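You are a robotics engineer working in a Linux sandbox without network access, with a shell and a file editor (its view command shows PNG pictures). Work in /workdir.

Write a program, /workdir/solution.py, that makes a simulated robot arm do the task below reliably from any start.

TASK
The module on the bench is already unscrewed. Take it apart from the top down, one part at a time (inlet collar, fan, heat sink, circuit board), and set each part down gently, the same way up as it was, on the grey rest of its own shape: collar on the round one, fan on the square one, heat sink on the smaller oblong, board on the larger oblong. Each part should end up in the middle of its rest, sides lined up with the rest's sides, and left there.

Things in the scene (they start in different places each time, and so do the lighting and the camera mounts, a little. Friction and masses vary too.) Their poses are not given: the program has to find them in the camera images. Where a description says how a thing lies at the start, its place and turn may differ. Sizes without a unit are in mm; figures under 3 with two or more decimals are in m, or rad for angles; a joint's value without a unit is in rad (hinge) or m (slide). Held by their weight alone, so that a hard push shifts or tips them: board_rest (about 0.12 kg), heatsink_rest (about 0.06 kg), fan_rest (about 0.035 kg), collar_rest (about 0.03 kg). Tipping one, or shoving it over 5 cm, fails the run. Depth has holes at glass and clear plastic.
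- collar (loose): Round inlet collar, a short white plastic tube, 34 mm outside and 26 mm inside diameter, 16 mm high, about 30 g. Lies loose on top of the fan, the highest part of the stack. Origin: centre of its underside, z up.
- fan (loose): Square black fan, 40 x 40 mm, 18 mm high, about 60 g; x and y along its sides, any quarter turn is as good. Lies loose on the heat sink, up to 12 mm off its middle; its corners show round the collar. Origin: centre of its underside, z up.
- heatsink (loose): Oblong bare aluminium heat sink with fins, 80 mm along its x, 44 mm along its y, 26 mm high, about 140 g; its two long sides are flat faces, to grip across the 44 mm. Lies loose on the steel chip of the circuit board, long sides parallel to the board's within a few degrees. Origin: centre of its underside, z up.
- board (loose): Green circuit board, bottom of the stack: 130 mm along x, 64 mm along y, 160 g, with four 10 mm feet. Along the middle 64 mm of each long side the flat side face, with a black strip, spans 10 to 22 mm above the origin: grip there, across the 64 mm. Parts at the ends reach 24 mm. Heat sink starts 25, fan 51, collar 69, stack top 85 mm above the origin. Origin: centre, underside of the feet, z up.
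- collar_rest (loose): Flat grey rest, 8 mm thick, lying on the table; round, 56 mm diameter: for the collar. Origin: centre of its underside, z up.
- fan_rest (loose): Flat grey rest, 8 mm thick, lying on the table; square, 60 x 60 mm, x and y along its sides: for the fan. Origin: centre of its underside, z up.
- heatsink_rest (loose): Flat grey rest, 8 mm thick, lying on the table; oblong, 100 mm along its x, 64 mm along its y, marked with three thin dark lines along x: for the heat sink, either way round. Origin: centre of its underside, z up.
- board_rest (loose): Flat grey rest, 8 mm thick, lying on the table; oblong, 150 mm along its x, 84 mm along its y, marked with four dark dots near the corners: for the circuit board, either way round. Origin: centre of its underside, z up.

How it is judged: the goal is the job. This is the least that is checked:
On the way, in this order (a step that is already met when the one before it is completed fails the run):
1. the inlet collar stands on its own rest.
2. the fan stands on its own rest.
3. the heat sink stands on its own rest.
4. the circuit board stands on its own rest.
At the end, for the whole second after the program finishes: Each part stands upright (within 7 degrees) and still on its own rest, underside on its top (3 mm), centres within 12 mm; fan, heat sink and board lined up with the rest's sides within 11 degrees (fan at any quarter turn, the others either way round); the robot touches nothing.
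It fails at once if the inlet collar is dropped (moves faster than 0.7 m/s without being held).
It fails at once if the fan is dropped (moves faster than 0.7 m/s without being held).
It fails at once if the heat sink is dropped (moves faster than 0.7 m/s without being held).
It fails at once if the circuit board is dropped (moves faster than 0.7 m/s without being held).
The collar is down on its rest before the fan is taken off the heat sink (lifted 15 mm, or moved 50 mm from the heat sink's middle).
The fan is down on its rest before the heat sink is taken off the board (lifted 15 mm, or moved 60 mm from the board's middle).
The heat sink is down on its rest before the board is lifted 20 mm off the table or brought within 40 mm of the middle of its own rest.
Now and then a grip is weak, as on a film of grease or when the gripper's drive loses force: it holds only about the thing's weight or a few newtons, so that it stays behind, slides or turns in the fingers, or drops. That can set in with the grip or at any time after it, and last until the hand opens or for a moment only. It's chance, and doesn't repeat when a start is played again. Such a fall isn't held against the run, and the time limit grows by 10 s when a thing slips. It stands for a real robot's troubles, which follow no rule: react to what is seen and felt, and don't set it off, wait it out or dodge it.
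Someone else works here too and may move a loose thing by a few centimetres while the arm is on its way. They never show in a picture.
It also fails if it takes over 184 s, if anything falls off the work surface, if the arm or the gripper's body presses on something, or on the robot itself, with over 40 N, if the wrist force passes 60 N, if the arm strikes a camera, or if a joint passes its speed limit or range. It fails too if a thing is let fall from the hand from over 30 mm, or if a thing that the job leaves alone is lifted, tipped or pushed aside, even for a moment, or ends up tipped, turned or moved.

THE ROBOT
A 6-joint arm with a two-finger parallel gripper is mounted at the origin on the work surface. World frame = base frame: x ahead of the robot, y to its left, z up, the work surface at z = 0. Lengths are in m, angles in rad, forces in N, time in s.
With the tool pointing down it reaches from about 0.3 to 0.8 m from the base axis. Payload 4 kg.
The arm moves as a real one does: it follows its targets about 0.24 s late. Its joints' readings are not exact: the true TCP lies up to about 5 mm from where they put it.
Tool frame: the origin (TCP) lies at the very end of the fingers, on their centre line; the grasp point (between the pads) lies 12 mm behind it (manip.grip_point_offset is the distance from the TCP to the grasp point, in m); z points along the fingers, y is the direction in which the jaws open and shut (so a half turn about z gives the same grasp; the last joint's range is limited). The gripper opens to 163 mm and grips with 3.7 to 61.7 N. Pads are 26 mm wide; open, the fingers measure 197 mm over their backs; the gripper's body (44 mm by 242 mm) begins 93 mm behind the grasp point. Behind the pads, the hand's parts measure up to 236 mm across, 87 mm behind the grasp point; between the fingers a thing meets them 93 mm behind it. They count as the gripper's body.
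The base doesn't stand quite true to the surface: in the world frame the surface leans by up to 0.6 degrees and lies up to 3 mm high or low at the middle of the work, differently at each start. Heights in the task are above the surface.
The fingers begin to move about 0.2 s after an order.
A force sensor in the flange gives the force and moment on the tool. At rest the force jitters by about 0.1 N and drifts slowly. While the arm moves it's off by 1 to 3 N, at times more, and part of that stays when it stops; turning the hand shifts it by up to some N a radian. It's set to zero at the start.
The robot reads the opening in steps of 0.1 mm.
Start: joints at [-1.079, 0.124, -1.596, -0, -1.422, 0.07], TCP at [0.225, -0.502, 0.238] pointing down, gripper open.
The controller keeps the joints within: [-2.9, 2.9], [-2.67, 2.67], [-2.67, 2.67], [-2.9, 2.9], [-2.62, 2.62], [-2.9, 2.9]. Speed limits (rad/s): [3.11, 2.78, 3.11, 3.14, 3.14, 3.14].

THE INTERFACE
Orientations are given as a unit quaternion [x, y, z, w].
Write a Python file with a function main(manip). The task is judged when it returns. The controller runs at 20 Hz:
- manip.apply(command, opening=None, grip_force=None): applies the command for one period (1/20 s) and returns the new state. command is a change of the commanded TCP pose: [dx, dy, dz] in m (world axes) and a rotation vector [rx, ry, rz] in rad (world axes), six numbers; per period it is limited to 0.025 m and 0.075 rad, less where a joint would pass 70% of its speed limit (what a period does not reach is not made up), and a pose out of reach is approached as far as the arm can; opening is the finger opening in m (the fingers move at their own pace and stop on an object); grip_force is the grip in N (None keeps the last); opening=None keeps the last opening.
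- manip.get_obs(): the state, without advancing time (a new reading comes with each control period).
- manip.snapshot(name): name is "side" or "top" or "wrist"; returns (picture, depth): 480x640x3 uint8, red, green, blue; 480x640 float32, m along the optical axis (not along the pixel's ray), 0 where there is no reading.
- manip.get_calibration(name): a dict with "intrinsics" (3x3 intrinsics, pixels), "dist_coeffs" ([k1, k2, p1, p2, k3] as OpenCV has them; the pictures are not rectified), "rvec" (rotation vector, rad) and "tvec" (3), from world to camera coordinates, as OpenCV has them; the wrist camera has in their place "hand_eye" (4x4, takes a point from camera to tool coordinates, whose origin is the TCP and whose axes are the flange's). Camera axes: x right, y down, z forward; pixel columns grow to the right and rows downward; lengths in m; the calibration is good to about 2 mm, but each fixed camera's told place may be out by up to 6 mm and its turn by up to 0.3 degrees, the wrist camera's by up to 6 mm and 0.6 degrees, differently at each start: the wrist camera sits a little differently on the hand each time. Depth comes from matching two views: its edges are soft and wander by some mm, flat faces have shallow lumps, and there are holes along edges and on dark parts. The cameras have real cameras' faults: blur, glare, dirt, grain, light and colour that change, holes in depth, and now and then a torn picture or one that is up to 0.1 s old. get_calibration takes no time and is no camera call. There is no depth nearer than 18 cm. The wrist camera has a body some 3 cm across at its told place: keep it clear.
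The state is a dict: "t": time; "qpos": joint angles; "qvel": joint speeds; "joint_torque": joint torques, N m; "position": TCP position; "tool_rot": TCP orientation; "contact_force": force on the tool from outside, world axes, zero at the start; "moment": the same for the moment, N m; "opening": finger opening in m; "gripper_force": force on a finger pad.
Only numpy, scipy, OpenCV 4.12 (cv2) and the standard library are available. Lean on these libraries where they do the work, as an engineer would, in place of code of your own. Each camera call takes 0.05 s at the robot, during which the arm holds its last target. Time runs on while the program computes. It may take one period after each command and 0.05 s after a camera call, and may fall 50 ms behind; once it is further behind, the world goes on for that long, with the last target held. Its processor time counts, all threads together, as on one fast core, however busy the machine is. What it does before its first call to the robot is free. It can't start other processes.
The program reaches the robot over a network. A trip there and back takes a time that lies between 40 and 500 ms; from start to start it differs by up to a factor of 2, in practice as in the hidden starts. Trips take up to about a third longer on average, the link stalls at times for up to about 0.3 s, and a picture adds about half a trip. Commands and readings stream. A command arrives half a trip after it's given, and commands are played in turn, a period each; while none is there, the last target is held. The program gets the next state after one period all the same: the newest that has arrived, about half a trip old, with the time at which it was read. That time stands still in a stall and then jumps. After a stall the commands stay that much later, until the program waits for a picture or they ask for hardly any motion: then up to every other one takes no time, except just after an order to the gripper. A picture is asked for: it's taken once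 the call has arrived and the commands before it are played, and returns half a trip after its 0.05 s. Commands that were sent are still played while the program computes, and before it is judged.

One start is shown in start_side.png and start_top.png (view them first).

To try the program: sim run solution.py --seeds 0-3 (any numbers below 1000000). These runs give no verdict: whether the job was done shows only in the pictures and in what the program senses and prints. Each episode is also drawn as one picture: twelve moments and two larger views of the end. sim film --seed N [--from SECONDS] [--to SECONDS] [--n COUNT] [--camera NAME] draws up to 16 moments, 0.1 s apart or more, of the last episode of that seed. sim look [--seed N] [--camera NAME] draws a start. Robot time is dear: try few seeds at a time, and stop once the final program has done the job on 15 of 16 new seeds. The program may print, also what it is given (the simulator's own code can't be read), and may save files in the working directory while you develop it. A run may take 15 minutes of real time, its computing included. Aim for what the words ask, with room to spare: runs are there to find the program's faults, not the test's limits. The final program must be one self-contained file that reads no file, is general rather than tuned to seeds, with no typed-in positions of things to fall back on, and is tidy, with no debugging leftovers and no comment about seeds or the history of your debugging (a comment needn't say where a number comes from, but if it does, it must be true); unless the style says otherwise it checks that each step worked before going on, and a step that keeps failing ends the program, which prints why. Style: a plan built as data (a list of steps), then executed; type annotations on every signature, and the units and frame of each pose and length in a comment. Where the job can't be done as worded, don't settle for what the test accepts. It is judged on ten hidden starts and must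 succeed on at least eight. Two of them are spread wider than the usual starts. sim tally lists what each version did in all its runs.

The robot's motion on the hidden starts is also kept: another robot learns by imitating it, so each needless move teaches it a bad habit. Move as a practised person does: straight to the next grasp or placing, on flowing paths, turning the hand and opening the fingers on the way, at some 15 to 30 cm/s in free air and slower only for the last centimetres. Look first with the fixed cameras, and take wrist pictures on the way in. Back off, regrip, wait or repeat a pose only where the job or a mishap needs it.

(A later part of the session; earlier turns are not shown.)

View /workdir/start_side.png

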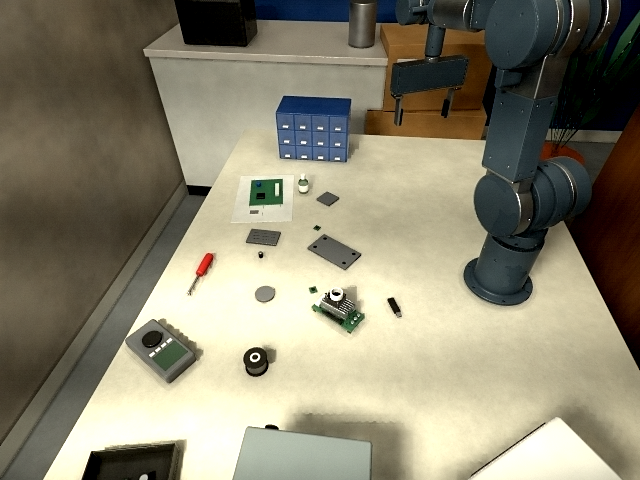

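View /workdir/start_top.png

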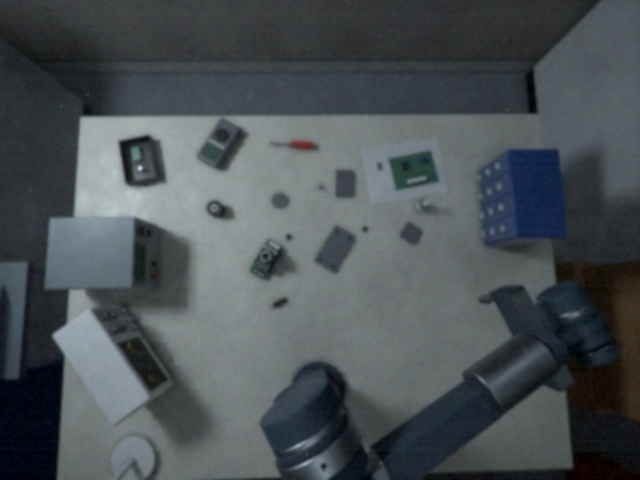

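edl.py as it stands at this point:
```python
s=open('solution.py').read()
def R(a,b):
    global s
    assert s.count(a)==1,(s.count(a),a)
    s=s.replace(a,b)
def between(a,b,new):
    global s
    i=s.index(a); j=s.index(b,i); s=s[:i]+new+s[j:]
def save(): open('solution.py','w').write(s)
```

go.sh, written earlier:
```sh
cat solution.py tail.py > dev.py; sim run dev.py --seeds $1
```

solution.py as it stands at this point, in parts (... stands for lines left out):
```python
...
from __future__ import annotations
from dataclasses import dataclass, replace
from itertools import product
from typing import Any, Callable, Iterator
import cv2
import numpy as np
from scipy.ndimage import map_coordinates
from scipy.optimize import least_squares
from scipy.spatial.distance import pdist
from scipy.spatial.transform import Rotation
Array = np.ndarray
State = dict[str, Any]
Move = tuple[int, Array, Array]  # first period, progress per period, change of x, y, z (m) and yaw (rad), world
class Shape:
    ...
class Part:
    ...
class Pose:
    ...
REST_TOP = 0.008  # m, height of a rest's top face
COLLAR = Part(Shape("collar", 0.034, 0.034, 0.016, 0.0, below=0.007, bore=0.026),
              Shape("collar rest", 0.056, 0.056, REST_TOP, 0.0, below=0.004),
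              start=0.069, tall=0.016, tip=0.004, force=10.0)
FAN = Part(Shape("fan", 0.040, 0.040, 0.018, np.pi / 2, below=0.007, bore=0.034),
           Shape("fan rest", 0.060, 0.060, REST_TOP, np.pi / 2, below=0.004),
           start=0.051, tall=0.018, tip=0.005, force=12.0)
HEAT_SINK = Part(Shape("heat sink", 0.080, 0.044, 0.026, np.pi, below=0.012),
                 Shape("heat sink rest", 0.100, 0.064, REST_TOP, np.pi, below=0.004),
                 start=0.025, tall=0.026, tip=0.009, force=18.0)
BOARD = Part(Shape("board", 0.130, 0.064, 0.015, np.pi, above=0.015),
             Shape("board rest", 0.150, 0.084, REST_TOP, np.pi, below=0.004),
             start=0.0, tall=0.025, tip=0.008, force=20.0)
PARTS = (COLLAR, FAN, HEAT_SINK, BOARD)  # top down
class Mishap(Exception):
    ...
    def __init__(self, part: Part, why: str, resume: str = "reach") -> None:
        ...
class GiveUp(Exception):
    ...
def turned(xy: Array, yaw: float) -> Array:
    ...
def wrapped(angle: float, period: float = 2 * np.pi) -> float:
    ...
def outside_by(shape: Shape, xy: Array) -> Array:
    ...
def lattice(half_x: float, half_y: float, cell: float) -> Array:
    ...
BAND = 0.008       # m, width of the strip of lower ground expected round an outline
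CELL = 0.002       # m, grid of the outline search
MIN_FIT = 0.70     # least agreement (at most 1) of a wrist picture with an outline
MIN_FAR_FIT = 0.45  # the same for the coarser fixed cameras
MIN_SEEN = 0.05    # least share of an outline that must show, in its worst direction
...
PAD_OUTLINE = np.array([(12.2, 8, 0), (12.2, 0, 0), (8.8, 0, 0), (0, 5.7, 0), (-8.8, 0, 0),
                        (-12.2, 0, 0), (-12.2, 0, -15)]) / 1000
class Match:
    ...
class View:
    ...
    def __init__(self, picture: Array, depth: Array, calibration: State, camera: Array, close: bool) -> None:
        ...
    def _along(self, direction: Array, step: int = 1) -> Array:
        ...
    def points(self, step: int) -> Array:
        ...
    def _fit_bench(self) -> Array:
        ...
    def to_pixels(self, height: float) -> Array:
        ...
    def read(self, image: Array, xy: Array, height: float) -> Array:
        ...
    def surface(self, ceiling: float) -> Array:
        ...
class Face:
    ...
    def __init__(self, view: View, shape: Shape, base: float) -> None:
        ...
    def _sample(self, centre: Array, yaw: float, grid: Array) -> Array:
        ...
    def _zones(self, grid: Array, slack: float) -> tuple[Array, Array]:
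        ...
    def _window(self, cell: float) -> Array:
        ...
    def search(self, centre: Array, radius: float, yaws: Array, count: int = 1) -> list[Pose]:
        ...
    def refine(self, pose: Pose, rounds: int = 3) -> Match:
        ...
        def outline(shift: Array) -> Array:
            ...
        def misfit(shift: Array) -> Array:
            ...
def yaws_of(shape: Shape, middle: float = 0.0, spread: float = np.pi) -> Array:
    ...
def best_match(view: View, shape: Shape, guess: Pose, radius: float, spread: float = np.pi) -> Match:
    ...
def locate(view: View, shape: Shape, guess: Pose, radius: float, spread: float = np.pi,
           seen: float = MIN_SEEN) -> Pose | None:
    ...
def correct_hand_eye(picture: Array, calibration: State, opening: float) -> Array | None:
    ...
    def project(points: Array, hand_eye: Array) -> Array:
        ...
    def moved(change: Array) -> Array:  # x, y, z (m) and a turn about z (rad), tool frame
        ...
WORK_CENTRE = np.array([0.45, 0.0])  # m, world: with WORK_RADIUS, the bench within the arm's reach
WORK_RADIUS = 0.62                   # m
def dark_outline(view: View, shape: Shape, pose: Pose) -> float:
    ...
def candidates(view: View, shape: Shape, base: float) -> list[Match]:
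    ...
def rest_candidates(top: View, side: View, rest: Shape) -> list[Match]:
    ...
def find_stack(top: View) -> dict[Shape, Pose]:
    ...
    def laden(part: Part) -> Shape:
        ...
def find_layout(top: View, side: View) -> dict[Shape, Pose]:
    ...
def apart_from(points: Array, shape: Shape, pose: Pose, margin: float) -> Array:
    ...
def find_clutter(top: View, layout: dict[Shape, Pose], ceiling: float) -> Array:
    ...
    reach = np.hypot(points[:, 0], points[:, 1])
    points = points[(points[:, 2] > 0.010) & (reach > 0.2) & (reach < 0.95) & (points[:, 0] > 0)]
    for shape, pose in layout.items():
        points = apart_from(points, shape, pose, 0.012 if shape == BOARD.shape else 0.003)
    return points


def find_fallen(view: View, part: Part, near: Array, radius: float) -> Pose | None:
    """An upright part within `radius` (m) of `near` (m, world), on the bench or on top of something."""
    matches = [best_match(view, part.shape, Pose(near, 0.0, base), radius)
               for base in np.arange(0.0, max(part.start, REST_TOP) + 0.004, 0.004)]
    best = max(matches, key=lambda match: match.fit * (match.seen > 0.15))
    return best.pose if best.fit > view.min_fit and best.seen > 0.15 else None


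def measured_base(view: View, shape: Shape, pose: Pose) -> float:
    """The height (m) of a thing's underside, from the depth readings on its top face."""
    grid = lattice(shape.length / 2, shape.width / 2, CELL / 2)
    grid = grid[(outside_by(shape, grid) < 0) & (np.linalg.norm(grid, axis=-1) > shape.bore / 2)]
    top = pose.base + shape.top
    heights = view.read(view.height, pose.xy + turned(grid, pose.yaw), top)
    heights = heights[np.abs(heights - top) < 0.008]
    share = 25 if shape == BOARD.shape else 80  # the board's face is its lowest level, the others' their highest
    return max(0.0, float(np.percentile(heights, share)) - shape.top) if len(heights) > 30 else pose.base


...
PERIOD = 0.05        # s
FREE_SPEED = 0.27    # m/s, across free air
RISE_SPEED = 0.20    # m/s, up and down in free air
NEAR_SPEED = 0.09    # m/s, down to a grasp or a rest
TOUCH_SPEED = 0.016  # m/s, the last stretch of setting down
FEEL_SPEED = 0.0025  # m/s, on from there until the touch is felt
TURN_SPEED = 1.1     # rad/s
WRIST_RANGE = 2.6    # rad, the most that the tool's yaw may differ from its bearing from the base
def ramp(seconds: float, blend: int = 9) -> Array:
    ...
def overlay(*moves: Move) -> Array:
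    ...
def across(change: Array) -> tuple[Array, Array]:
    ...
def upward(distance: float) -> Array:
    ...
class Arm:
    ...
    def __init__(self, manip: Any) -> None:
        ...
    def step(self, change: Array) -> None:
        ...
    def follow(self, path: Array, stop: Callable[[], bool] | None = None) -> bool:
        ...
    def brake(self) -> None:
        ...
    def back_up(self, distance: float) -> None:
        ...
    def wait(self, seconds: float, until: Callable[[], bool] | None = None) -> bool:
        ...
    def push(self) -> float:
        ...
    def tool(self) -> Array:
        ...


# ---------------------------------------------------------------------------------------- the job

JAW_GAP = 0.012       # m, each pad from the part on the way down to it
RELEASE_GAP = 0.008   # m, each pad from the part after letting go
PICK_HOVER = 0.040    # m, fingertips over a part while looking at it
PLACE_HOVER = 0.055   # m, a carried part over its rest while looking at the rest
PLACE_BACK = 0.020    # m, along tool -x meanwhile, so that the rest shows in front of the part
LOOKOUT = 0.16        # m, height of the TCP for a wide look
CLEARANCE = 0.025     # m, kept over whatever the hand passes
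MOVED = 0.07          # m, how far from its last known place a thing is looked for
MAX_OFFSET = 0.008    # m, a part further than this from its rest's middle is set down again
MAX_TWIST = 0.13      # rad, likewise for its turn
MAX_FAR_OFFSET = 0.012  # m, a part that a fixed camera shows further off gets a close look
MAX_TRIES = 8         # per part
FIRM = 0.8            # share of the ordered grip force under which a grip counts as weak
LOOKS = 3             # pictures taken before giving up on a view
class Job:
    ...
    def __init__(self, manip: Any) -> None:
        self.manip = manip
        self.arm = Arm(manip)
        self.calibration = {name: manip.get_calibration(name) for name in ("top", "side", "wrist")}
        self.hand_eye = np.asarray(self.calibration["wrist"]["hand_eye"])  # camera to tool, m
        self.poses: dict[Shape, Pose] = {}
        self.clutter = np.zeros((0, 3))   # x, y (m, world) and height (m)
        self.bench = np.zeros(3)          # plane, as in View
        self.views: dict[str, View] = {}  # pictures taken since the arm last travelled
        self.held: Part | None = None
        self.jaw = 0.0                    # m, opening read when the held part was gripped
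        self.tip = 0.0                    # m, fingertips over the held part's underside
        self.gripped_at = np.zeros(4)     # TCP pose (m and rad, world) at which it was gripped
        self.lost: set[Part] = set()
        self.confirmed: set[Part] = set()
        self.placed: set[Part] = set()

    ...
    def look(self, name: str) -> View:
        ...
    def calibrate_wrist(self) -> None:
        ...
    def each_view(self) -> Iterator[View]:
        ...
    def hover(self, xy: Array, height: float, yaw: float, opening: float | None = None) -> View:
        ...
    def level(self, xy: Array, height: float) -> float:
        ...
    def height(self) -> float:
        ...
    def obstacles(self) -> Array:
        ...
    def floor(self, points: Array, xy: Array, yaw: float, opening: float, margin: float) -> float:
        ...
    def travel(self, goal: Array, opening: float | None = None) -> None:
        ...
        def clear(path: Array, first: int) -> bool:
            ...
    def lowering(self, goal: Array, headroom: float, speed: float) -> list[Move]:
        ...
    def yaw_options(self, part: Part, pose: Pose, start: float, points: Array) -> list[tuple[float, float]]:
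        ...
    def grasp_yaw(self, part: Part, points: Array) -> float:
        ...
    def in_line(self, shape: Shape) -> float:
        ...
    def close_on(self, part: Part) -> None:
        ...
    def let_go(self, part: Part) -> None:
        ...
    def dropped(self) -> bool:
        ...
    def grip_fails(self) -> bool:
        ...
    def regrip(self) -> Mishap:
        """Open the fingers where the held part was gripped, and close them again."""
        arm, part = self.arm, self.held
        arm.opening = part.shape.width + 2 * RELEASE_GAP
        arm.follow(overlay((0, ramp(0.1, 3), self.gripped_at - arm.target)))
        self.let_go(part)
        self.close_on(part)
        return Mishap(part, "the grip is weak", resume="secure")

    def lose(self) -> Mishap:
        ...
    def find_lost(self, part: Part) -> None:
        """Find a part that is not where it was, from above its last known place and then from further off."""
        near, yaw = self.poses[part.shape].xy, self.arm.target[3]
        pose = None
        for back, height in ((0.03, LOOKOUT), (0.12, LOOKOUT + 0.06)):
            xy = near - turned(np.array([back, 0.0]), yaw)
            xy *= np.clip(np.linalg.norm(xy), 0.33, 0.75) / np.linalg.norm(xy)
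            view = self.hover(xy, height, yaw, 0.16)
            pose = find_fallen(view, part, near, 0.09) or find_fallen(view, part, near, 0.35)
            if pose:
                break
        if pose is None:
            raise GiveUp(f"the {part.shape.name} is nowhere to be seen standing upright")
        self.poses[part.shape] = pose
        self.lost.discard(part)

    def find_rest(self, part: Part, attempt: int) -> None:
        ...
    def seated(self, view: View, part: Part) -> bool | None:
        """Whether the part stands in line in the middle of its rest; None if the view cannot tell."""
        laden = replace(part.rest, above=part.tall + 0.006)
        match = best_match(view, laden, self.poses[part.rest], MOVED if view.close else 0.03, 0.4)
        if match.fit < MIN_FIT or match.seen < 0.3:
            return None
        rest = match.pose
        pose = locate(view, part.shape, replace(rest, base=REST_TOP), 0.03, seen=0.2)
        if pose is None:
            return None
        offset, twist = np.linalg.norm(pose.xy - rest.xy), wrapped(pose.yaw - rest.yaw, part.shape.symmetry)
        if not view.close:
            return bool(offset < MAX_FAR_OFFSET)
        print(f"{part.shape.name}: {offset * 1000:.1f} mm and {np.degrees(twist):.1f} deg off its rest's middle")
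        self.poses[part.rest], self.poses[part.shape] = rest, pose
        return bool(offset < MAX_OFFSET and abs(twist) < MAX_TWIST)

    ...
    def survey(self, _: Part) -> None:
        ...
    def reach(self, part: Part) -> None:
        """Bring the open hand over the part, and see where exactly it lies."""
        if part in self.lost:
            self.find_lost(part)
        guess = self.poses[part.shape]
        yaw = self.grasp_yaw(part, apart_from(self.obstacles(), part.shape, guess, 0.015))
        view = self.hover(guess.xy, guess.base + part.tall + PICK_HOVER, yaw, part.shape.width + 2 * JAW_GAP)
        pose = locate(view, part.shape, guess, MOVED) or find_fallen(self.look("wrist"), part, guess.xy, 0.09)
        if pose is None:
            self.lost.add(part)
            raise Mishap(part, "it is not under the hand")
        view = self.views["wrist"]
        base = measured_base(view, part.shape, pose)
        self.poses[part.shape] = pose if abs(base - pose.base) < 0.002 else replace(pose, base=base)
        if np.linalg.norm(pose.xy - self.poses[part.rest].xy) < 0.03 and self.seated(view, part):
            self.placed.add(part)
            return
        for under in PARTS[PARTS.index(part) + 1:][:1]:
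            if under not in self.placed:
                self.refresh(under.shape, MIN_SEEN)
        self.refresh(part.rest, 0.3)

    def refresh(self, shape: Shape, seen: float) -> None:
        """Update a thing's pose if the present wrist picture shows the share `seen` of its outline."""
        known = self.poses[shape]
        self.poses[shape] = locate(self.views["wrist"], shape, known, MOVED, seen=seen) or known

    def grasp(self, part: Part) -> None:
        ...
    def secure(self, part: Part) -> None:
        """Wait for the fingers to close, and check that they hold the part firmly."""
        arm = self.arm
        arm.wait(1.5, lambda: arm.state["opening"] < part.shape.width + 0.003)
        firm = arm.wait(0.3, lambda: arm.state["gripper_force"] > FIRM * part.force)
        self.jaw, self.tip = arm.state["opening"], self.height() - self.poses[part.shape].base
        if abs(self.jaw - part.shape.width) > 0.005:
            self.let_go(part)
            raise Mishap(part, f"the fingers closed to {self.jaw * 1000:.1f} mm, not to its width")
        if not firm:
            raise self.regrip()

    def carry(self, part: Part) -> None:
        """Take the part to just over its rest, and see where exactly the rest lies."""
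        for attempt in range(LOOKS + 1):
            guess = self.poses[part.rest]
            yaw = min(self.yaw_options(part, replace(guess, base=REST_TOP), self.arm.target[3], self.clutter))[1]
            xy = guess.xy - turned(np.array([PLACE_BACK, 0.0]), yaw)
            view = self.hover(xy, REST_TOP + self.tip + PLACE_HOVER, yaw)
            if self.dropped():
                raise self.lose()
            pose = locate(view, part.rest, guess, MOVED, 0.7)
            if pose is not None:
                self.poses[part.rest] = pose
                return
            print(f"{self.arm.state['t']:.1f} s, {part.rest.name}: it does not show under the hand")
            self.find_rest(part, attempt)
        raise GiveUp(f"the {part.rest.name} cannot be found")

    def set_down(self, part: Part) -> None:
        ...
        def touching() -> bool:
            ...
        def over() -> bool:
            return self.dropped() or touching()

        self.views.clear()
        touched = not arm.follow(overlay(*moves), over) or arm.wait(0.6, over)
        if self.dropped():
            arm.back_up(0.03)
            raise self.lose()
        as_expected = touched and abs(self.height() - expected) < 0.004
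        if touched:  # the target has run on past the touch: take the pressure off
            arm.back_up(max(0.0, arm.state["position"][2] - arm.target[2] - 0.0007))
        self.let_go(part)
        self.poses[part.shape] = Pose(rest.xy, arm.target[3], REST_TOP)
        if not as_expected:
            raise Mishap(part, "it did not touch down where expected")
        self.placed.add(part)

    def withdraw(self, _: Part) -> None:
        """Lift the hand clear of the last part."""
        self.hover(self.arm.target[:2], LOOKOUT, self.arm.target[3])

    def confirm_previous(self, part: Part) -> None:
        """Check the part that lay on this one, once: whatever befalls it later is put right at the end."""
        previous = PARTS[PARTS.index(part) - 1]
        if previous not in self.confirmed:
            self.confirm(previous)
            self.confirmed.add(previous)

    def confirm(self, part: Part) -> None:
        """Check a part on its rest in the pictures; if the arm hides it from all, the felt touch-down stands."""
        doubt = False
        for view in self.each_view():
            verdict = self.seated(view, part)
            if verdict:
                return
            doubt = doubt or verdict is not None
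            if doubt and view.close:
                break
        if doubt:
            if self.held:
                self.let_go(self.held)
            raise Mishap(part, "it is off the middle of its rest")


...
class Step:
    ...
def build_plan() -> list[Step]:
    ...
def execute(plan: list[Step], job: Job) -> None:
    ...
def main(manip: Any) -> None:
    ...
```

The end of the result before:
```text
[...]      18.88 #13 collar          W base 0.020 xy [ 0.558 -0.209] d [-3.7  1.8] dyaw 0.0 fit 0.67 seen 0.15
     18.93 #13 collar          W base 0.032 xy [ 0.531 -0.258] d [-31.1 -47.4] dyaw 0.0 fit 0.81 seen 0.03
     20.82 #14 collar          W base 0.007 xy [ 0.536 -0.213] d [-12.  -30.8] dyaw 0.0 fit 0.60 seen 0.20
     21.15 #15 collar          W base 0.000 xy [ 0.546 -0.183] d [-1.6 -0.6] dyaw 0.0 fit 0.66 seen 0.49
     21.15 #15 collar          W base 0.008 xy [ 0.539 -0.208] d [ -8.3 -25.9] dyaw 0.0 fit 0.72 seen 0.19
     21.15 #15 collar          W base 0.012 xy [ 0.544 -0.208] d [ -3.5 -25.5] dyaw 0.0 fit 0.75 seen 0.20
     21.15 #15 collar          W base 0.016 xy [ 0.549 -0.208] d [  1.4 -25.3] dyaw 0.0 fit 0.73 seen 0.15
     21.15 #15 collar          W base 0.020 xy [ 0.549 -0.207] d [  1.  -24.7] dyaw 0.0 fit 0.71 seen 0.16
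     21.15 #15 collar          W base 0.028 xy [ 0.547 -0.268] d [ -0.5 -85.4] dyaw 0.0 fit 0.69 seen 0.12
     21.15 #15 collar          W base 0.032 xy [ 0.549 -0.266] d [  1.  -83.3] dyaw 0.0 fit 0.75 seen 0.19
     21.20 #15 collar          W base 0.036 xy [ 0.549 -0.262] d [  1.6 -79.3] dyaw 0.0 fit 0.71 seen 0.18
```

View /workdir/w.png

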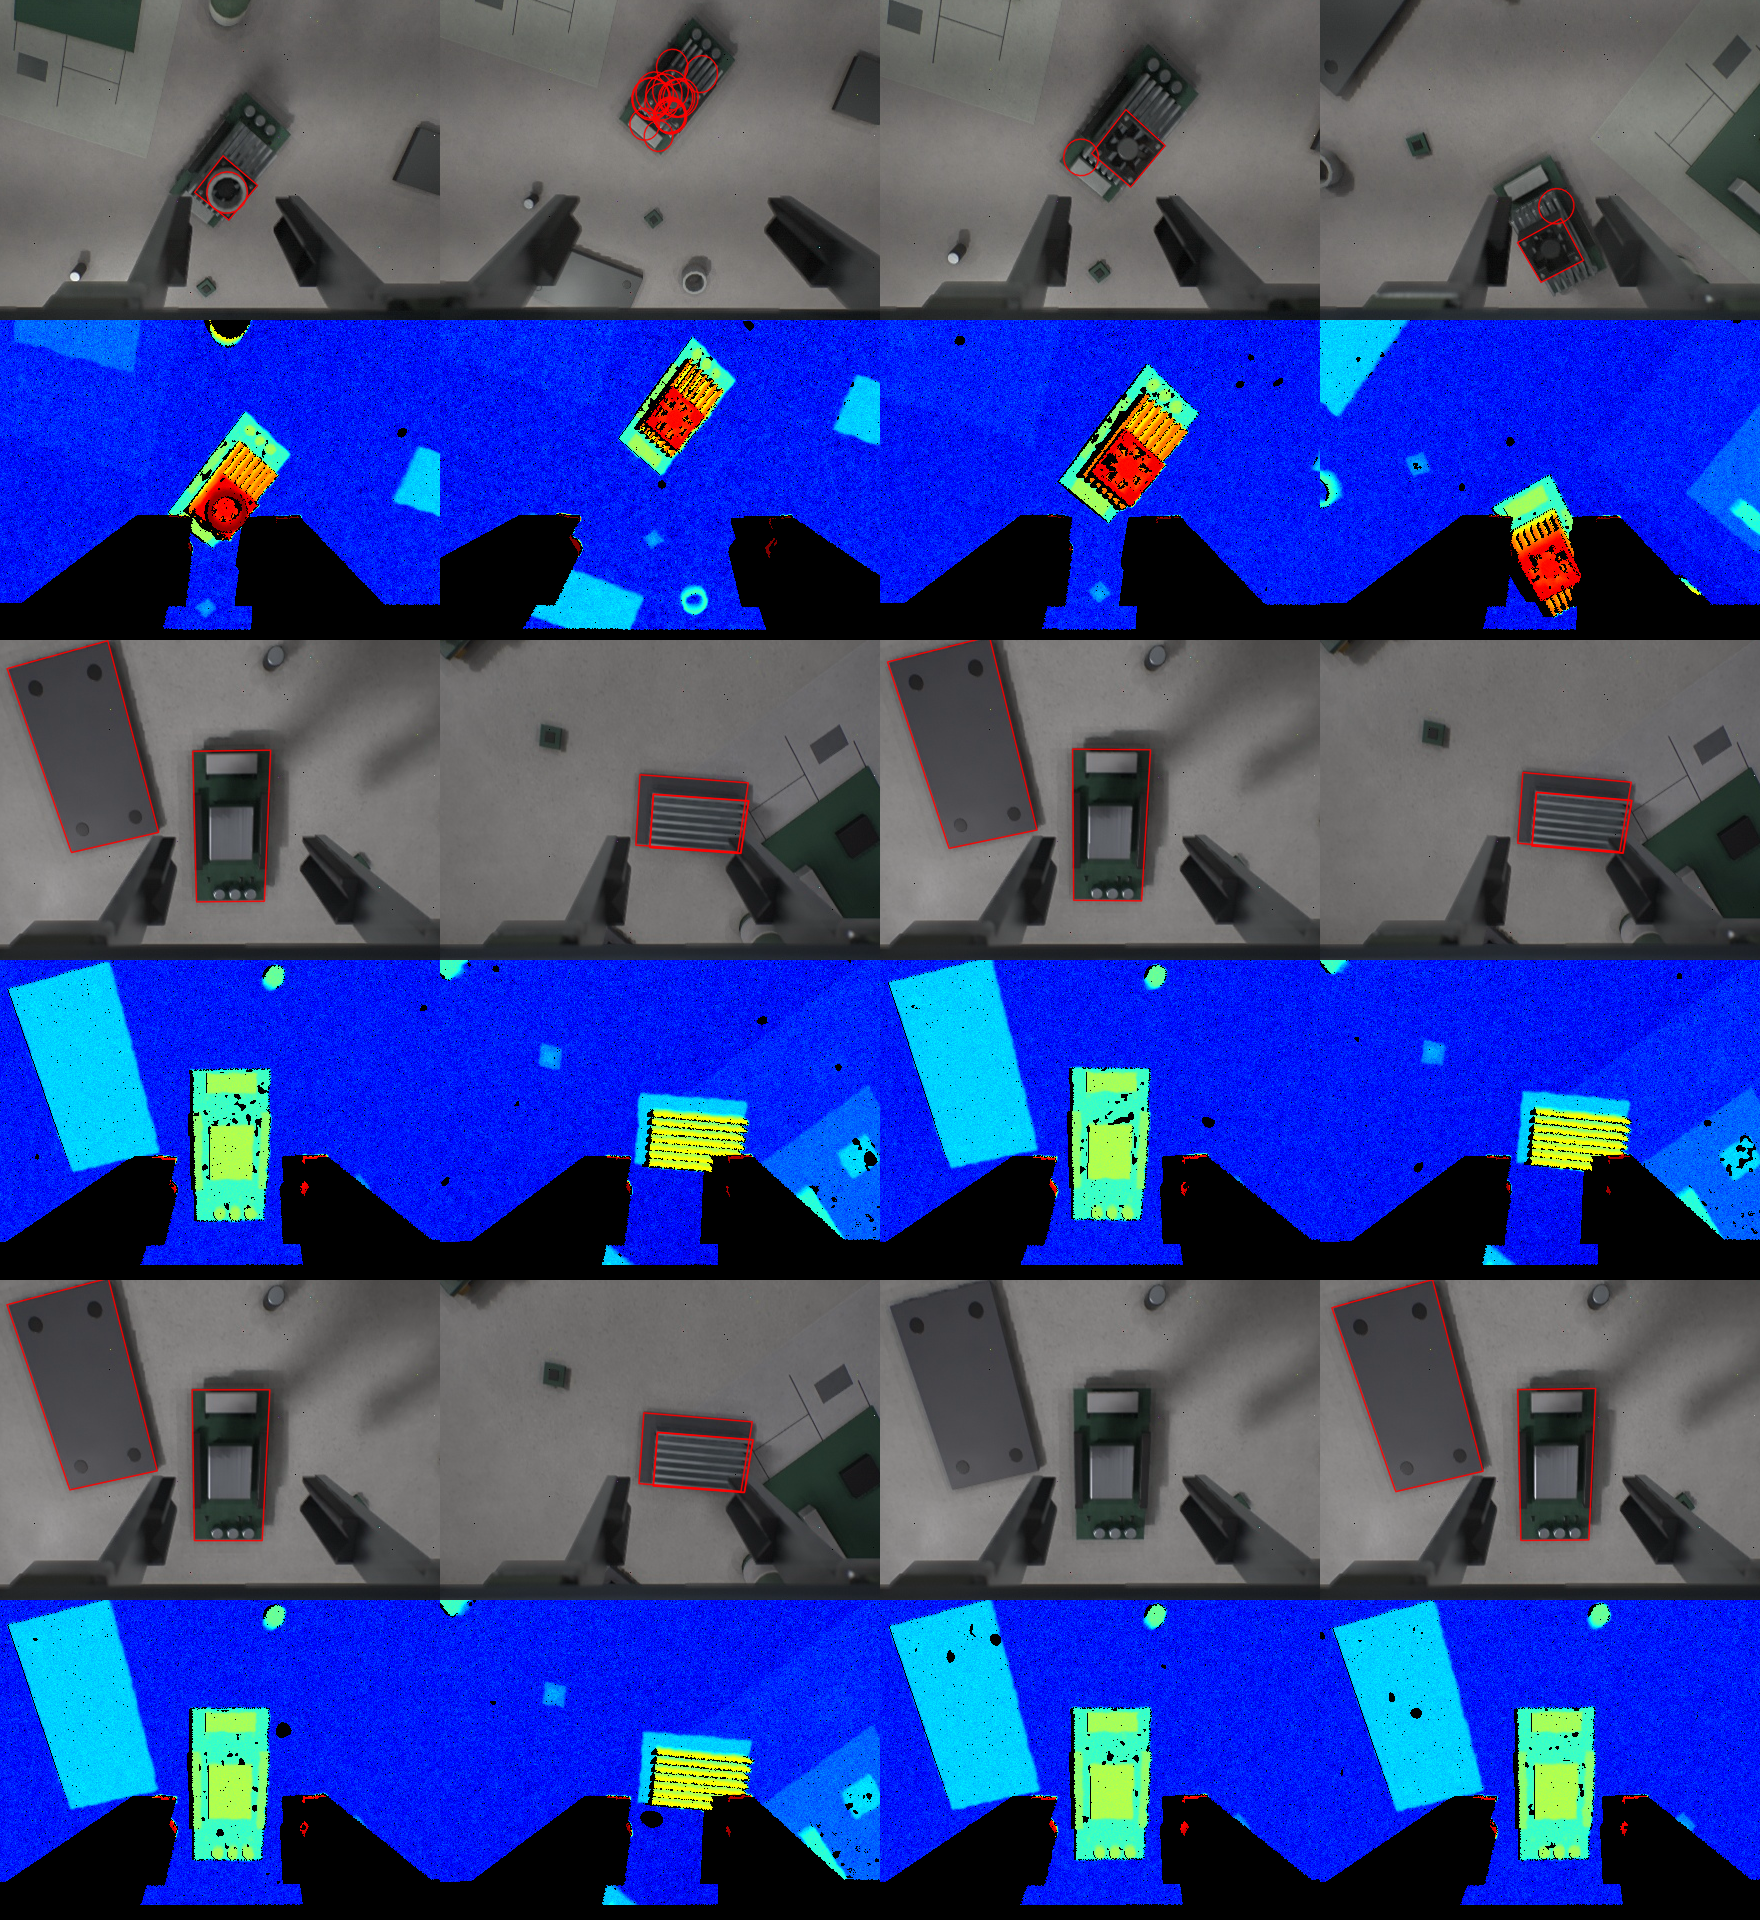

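```bash
cd /workdir; cat > t4.py <<'E'
import glob,numpy as np,solution as S,off,collections
from dataclasses import replace
SH={s.name:s for p in S.PARTS for s in(p.shape,p.rest)}; R=collections.defaultdict(list)
for f in sorted(glob.glob('rec/*')):
    d=off.load(f); step=None;first=False
    for e in d['ev']:
        if e[0]=='step': step=e; first=True; continue
        if not e[4]: continue
        W=[s for s in d['shots'][:e[2]+1] if s[0]=='wrist']; n,im,o,tg=W[-1]
        if first and step[3] in('reach','carry','confirm'):
            v=off.wrist(im,d['cal'][n],o,d['he']); sh=SH[e[3]]
            if step[3]=='confirm':
                p=[p for p in S.PARTS if p.rest==sh][0]; m=S.best_match(v,replace(sh,above=p.tall+.006),S.Pose(e[5],e[6],0),.07,.4)
                if m.fit>.7 and m.seen>.3:
                    k=S.best_match(v,p.shape,replace(m.pose,base=.008),.03,.5); R['conf '+e[3]].append((m.fit,m.seen,m.cover,k.fit,k.seen,k.cover,np.linalg.norm(k.pose.xy-m.pose.xy)*1000))
            else:
                m=S.best_match(v,sh,S.Pose(e[5],e[6],e[7]),.07,.7 if step[3]=='carry' else 3.2); R[step[3]+' '+e[3]].append((m.fit,m.seen,m.cover))
        first=False
np.set_printoptions(precision=2,linewidth=170)
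for k,v in R.items():
    v=np.array(v); print(k,len(v))
    if k.startswith('conf'): print(v[np.argsort(v[:,2])[:5]], v[:,-1].max())
    else: print('   low fit',np.sort(v[:,0])[:8],'seen',np.sort(v[:,1])[:6],'cover',np.sort(v[:,2])[:8])
d=off.load('rec/r22817912487960.pkl'); n,im,o,tg=d['shots'][5]; v=off.wrist(im,d['cal'][n],o,d['he'])
for b in np.arange(0,.07,.004):
  for r in(.09,.35):
    m=S.best_match(v,S.COLLAR.shape,S.Pose(np.array([.542,-.186]),0,b),r)
    if m.fit>.68: print(b,r,m.pose.xy,np.round([m.fit,m.seen,m.cover],2))
E
python3 t4.py
```

```text
reach collar 36
   low fit [0.44 0.6  0.63 0.7  0.73 0.76 0.95 0.95] seen [0.   0.13 0.15 0.17 0.2  0.24] cover [0.   0.23 0.26 0.27 0.31 0.42 0.77 0.93]
carry collar rest 27
   low fit [0.93 0.93 0.95 0.96 0.96 0.96 0.96 0.96] seen [0.29 0.29 0.38 0.39 0.39 0.4 ] cover [0.39 0.41 0.61 0.83 0.85 0.87 0.88 0.88]
reach fan 28
   low fit [0.86 0.86 0.87 0.88 0.89 0.89 0.9  0.9 ] seen [0.4  0.41 0.42 0.45 0.45 0.46] cover [0.92 0.92 0.93 0.93 0.93 0.94 0.95 0.95]
conf collar rest 20
[[0.82 0.34 0.53 0.91 0.34 0.49 2.75]
 [0.74 0.35 0.59 0.9  0.37 0.6  1.13]
 [0.89 0.49 0.95 0.92 0.69 1.   0.79]
 [0.97 0.54 0.96 0.95 0.64 1.   1.23]
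 [0.97 0.62 0.97 0.97 0.63 1.   1.44]] 2.7471917551671274
carry fan rest 26
   low fit [0.95 0.95 0.95 0.95 0.95 0.95 0.95 0.95] seen [0.3  0.31 0.32 0.32 0.32 0.32] cover [0.6  0.67 0.67 0.69 0.69 0.71 0.74 0.76]
reach heat sink 43
   low fit [0.78 0.8  0.81 0.81 0.82 0.82 0.82 0.84] seen [0.51 0.6  0.63 0.64 0.65 0.65] cover [0.88 0.89 0.92 0.92 0.92 0.93 0.93 0.93]
conf fan rest 16
[[0.95 0.31 0.82 0.91 0.38 0.81 3.08]
 [0.94 0.34 0.87 0.89 0.45 0.78 2.91]
 [0.95 0.68 0.9  0.91 0.65 0.9  0.36]
 [0.87 0.5  0.93 0.91 0.26 0.63 0.89]
 [0.87 0.65 0.95 0.91 0.54 0.97 4.09]] 4.09024307772129
carry heat sink rest 23
   low fit [0.92 0.92 0.92 0.92 0.93 0.93 0.93 0.93] seen [0.22 0.22 0.22 0.23 0.23 0.23] cover [0.31 0.33 0.33 0.33 0.35 0.36 0.37 0.37]
reach board 32
   low fit [0.88 0.88 0.88 0.88 0.89 0.91 0.91 0.92] seen [0.58 0.61 0.63 0.63 0.64 0.64] cover [0.97 0.97 0.97 0.97 0.97 0.98 0.98 0.98]
carry board rest 18
   low fit [0.87 0.87 0.88 0.88 0.89 0.89 0.89 0.89] seen [0.1  0.12 0.12 0.12 0.13 0.13] cover [0.16 0.16 0.18 0.19 0.19 0.2  0.2  0.2 ]
conf board rest 18
[[0.96 0.64 0.95 0.95 0.6  0.96 2.7 ]
 [0.96 0.62 0.97 0.95 0.65 0.97 2.37]
 [0.96 0.61 0.97 0.95 0.61 0.98 0.84]
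 [0.97 0.58 0.97 0.94 0.64 0.98 1.86]
 [0.97 0.6  0.97 0.96 0.56 0.99 0.58]] 4.369255900618799
conf heat sink rest 16
[[0.94 0.34 0.52 0.93 0.12 0.42 1.89]
 [0.78 0.32 0.72 0.78 0.3  0.43 3.65]
 [0.91 0.4  0.77 0.87 0.15 0.8  1.78]
 [0.77 0.31 0.77 0.75 0.35 0.48 3.63]
 [0.76 0.32 0.77 0.76 0.34 0.48 3.9 ]] 3.900141426639378
0.0 0.09 [ 0.55 -0.19] [0.77 0.34 0.52]
0.0 0.35 [ 0.42 -0.04] [0.92 0.75 1.  ]
0.004 0.35 [ 0.43 -0.04] [0.92 0.54 0.91]
0.008 0.35 [ 0.61 -0.37] [0.86 0.08 0.2 ]
0.012 0.09 [ 0.54 -0.21] [0.72 0.08 0.12]
0.016 0.09 [ 0.55 -0.21] [0.69 0.09 0.13]
0.016 0.35 [ 0.56 -0.21] [0.76 0.05 0.14]
0.02 0.09 [ 0.55 -0.21] [0.73 0.1  0.17]
0.024 0.09 [ 0.54 -0.26] [0.72 0.21 0.49]
0.024 0.35 [ 0.54 -0.26] [0.72 0.2  0.49]
```

```bash
cd /workdir; cat > ed9.py <<'E'
from edl import *
between("def find_fallen","def measured_base",'''def plain_to_see(match: Match) -> bool:
    """Whether a part in a wrist picture shows well enough to be gripped."""
    return match.fit > MIN_FIT and match.fit + match.cover > 1.35 and match.seen > 0.15


def find_fallen(view: View, part: Part, near: Array, radii: tuple[float, ...]) -> Pose | None:
    """An upright part within the radii (m) of `near` (m, world), on the bench or on top of something."""
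    bases = np.arange(0.0, max(part.start, REST_TOP) + 0.004, 0.004)  # m, heights
    matches = [best_match(view, part.shape, Pose(near, 0.0, base), radius) for base, radius in product(bases, radii)]
    best = max(matches, key=lambda match: match.fit + match.cover)
    return best.pose if plain_to_see(best) else None


''')
R("pose = find_fallen(view, part, near, 0.09) or find_fallen(view, part, near, 0.35)","pose = find_fallen(view, part, near, (0.09, 0.35))")
R('''        pose = locate(view, part.shape, guess, MOVED) or find_fallen(self.look("wrist"), part, guess.xy, 0.09)
''','''        match = best_match(view, part.shape, guess, MOVED)
        pose = match.pose if plain_to_see(match) else find_fallen(self.look("wrist"), part, guess.xy, (0.09,))
''')
R('''        view = self.views["wrist"]
        base = measured''','''        if not self.registered:
            self.register(pose.xy - guess.xy)
        view = self.views["wrist"]
        base = measured''')
R('''            self.placed.add(part)
            return
''','''            self.placed.add(part)
            self.confirmed.add(part)
            return
''')
R('''    def refresh(''','''    def register(self, shift: Array) -> None:
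        """Move all that the top camera saw by its error (m, world) at the stack, unless the stack itself moved."""
        self.registered = True
        if np.linalg.norm(shift) < 0.015:
            self.poses = {shape: replace(pose, xy=pose.xy + shift) for shape, pose in self.poses.items()}
            self.clutter[:, :2] += shift

    def refresh(''')
R('''        self.lost: set[Part] = set()
        self.confirmed: set[Part] = set()
        self.placed: set[Part] = set()
''','''        self.registered = False           # whether the top camera's findings agree with the wrist camera's
        self.lost: set[Part] = set()      # whereabouts unknown
        self.placed: set[Part] = set()    # set down on their rests
        self.confirmed: set[Part] = set()  # checked there since the last part was set down
''')
R('''        pose = locate(view, part.shape, replace(rest, base=REST_TOP), 0.03, seen=0.2)
        if pose is None:
            return None
''','''        pose = locate(view, part.shape, replace(rest, base=REST_TOP), 0.03, 0.5, seen=0.2)
        if pose is None:
            return False if view.close and match.seen > 0.55 and match.cover > 0.9 else None
''')
between("    def confirm_previous","        doubt = False",'''    def confirm_previous(self, part: Part) -> None:
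        """Check the part that lay on this one."""
        self.confirm(PARTS[PARTS.index(part) - 1])

    def confirm(self, part: Part) -> None:
        """Check a part on its rest in the pictures; if the arm hides it from all, the felt touch-down stands."""
        if part in self.confirmed:
            return
''')
between("        doubt = False","# -------",'''        verdicts = []
        for view in self.each_view():
            verdicts.append(self.seated(view, part))
            if verdicts[-1] or (view.close and verdicts[-1] is not None):
                break
        if False in verdicts and True not in verdicts:
            if self.held:
                self.let_go(self.held)
            raise Mishap(part, "it is off the middle of its rest")
        self.confirmed.add(part)


''')
R('''        self.let_go(part)
        self.poses[part.shape] = Pose(rest.xy, arm.target[3], REST_TOP)
''','''        self.let_go(part)
        self.poses[part.shape] = Pose(rest.xy, arm.target[3], REST_TOP)
        self.confirmed.clear()
''')
R("PLACE_HOVER = 0.055 ","PLACE_HOVER = 0.060 ")
between("PLACE_BACK = ","LOOKOUT","PLACE_SHORT = 0.020   # m, how far short of the rest the hand stops for that look\n")
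R('''            xy = guess.xy - turned(np.array([PLACE_BACK, 0.0]), yaw)
            view = self.hover(xy, REST_TOP''','''            short = turned(self.arm.target[:2] - guess.xy, -yaw)  # m, along the rest's axes; the camera is at +x
            short *= PLACE_SHORT / max(np.linalg.norm(short), PLACE_SHORT)
            short[0] = min(short[0], -PLACE_SHORT if attempt else -0.1 * part.shape.length)  # keep its end in view
            view = self.hover(guess.xy + turned(short, yaw), REST_TOP''')
R('''            if verdict''' ,'''            if verdict''') if False else None
save()
E
python3 ed9.py; cat solution.py tail.py inj.py > drop.py; sim run drop.py --seeds 22-25 | grep -v "deg off"; bash go.sh 26-29
```

```text
seed 22: ran (65.32 s, 2.96 s of it while the program computed)
  peaks (forces smoothed over 0.04 s; joint_speed as a share of its limit): {'wrist_N': 14.58, 'joint_speed': 0.2}
  printed:
    /workdir/rec/r22969431916029.pkl
    FORCED DROP heat sink carry 31.2
    32.3 s, heat sink: it slipped out of the fingers
    FORCED DROP board carry 49.8
    50.9 s, board: it slipped out of the fingers
    done: all four parts stand on their rests
seed 23: ran (64.54 s, 3.3 s of it while the program computed)
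  peaks (forces smoothed over 0.04 s; joint_speed as a share of its limit): {'wrist_N': 34.26, 'joint_speed': 0.29}; upsets: ['collar_rest was moved 27 mm at 4.5 s']
  printed:
    /workdir/rec/r22970227835341.pkl
    FORCED DROP fan set_down 18.6
    19.3 s, fan: it slipped out of the fingers
    25.7 s, fan: the grip is weak
    FORCED DROP heat sink set_down 38.1
    38.8 s, heat sink: it slipped out of the fingers
    done: all four parts stand on their rests
seed 24: ran (61.81 s, 3.04 s of it while the program computed)
  peaks (forces smoothed over 0.04 s; joint_speed as a share of its limit): {'wrist_N': 15.13, 'joint_speed': 0.4}; upsets: ['collar_rest was moved 35 mm at 3.5 s']
  printed:
    /workdir/rec/r22970187245574.pkl
    FORCED DROP heat sink carry 30.2
    30.9 s, heat sink: it slipped out of the fingers
    FORCED DROP board carry 47.4
    48.1 s, board: it slipped out of the fingers
    done: all four parts stand on their rests
seed 25: ran (64.83 s, 2.96 s of it while the program computed)
  peaks (forces smoothed over 0.04 s; joint_speed as a share of its limit): {'wrist_N': 24.08, 'joint_speed': 0.28}
  printed:
    /workdir/rec/r22970192516343.pkl
    22.8 s, fan: it did not touch down where expected
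    FORCED DROP heat sink carry 29.8
    30.6 s, heat sink: it slipped out of the fingers
    FORCED DROP board carry 48.8
    49.5 s, board: it slipped out of the fingers
    done: all four parts stand on their rests
seed 22 drawn, picture: /workdir/pics/film_41_22.png
seed 23 drawn, picture: /workdir/pics/film_41_23.png
seed 24 drawn, picture: /workdir/pics/film_41_24.png
seed 25 drawn, picture: /workdir/pics/film_41_25.png
4 run
seed 26: ran (53.45 s, 1.52 s of it while the program computed)
  peaks (forces smoothed over 0.04 s; joint_speed as a share of its limit): {'wrist_N': 17.4, 'joint_speed': 0.47}
  printed:
    /workdir/rec/r23026473885859.pkl
    board: 3.9 mm and 0.2 deg off its rest's middle
    heat sink: 5.3 mm and -0.7 deg off its rest's middle
    fan: 2.7 mm and -2.3 deg off its rest's middle
    collar: 1.9 mm and 0.0 deg off its rest's middle
    done: all four parts stand on their rests
seed 27: ran (47.82 s, 1.5 s of it while the program computed)
  peaks (forces smoothed over 0.04 s; joint_speed as a share of its limit): {'wrist_N': 17.05, 'joint_speed': 0.45}; upsets: ['collar_rest was moved 32 mm at 4.7 s']
  printed:
    /workdir/rec/r23026301019439.pkl
    fan: 3.0 mm and 2.2 deg off its rest's middle
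    heat sink: 4.4 mm and -0.8 deg off its rest's middle
    board: 3.9 mm and -1.3 deg off its rest's middle
    fan: 3.9 mm and 1.0 deg off its rest's middle
    collar: 2.8 mm and 0.0 deg off its rest's middle
    done: all four parts stand on their rests
seed 28: ran (53.89 s, 1.58 s of it while the program computed)
  peaks (forces smoothed over 0.04 s; joint_speed as a share of its limit): {'wrist_N': 16.41, 'joint_speed': 0.25}
  printed:
    /workdir/rec/r23026270862251.pkl
    31.5 s, heat sink: the grip is weak
    board: 2.8 mm and -0.7 deg off its rest's middle
    done: all four parts stand on their rests
seed 29: ran (50.19 s, 1.6 s of it while the program computed)
  peaks (forces smoothed over 0.04 s; joint_speed as a share of its limit): {'wrist_N': 13.57, 'joint_speed': 0.4}
  printed:
    /workdir/rec/r23026392327883.pkl
    collar: 2.3 mm and 0.0 deg off its rest's middle
    board: 3.3 mm and -1.2 deg off its rest's middle
    collar: 2.1 mm and 0.0 deg off its rest's middle
    done: all four parts stand on their rests
seed 26 drawn, picture: /workdir/pics/film_45_26.png
seed 27 drawn, picture: /workdir/pics/film_45_27.png
seed 28 drawn, picture: /workdir/pics/film_45_28.png
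seed 29 drawn, picture: /workdir/pics/film_45_29.png
4 run
```

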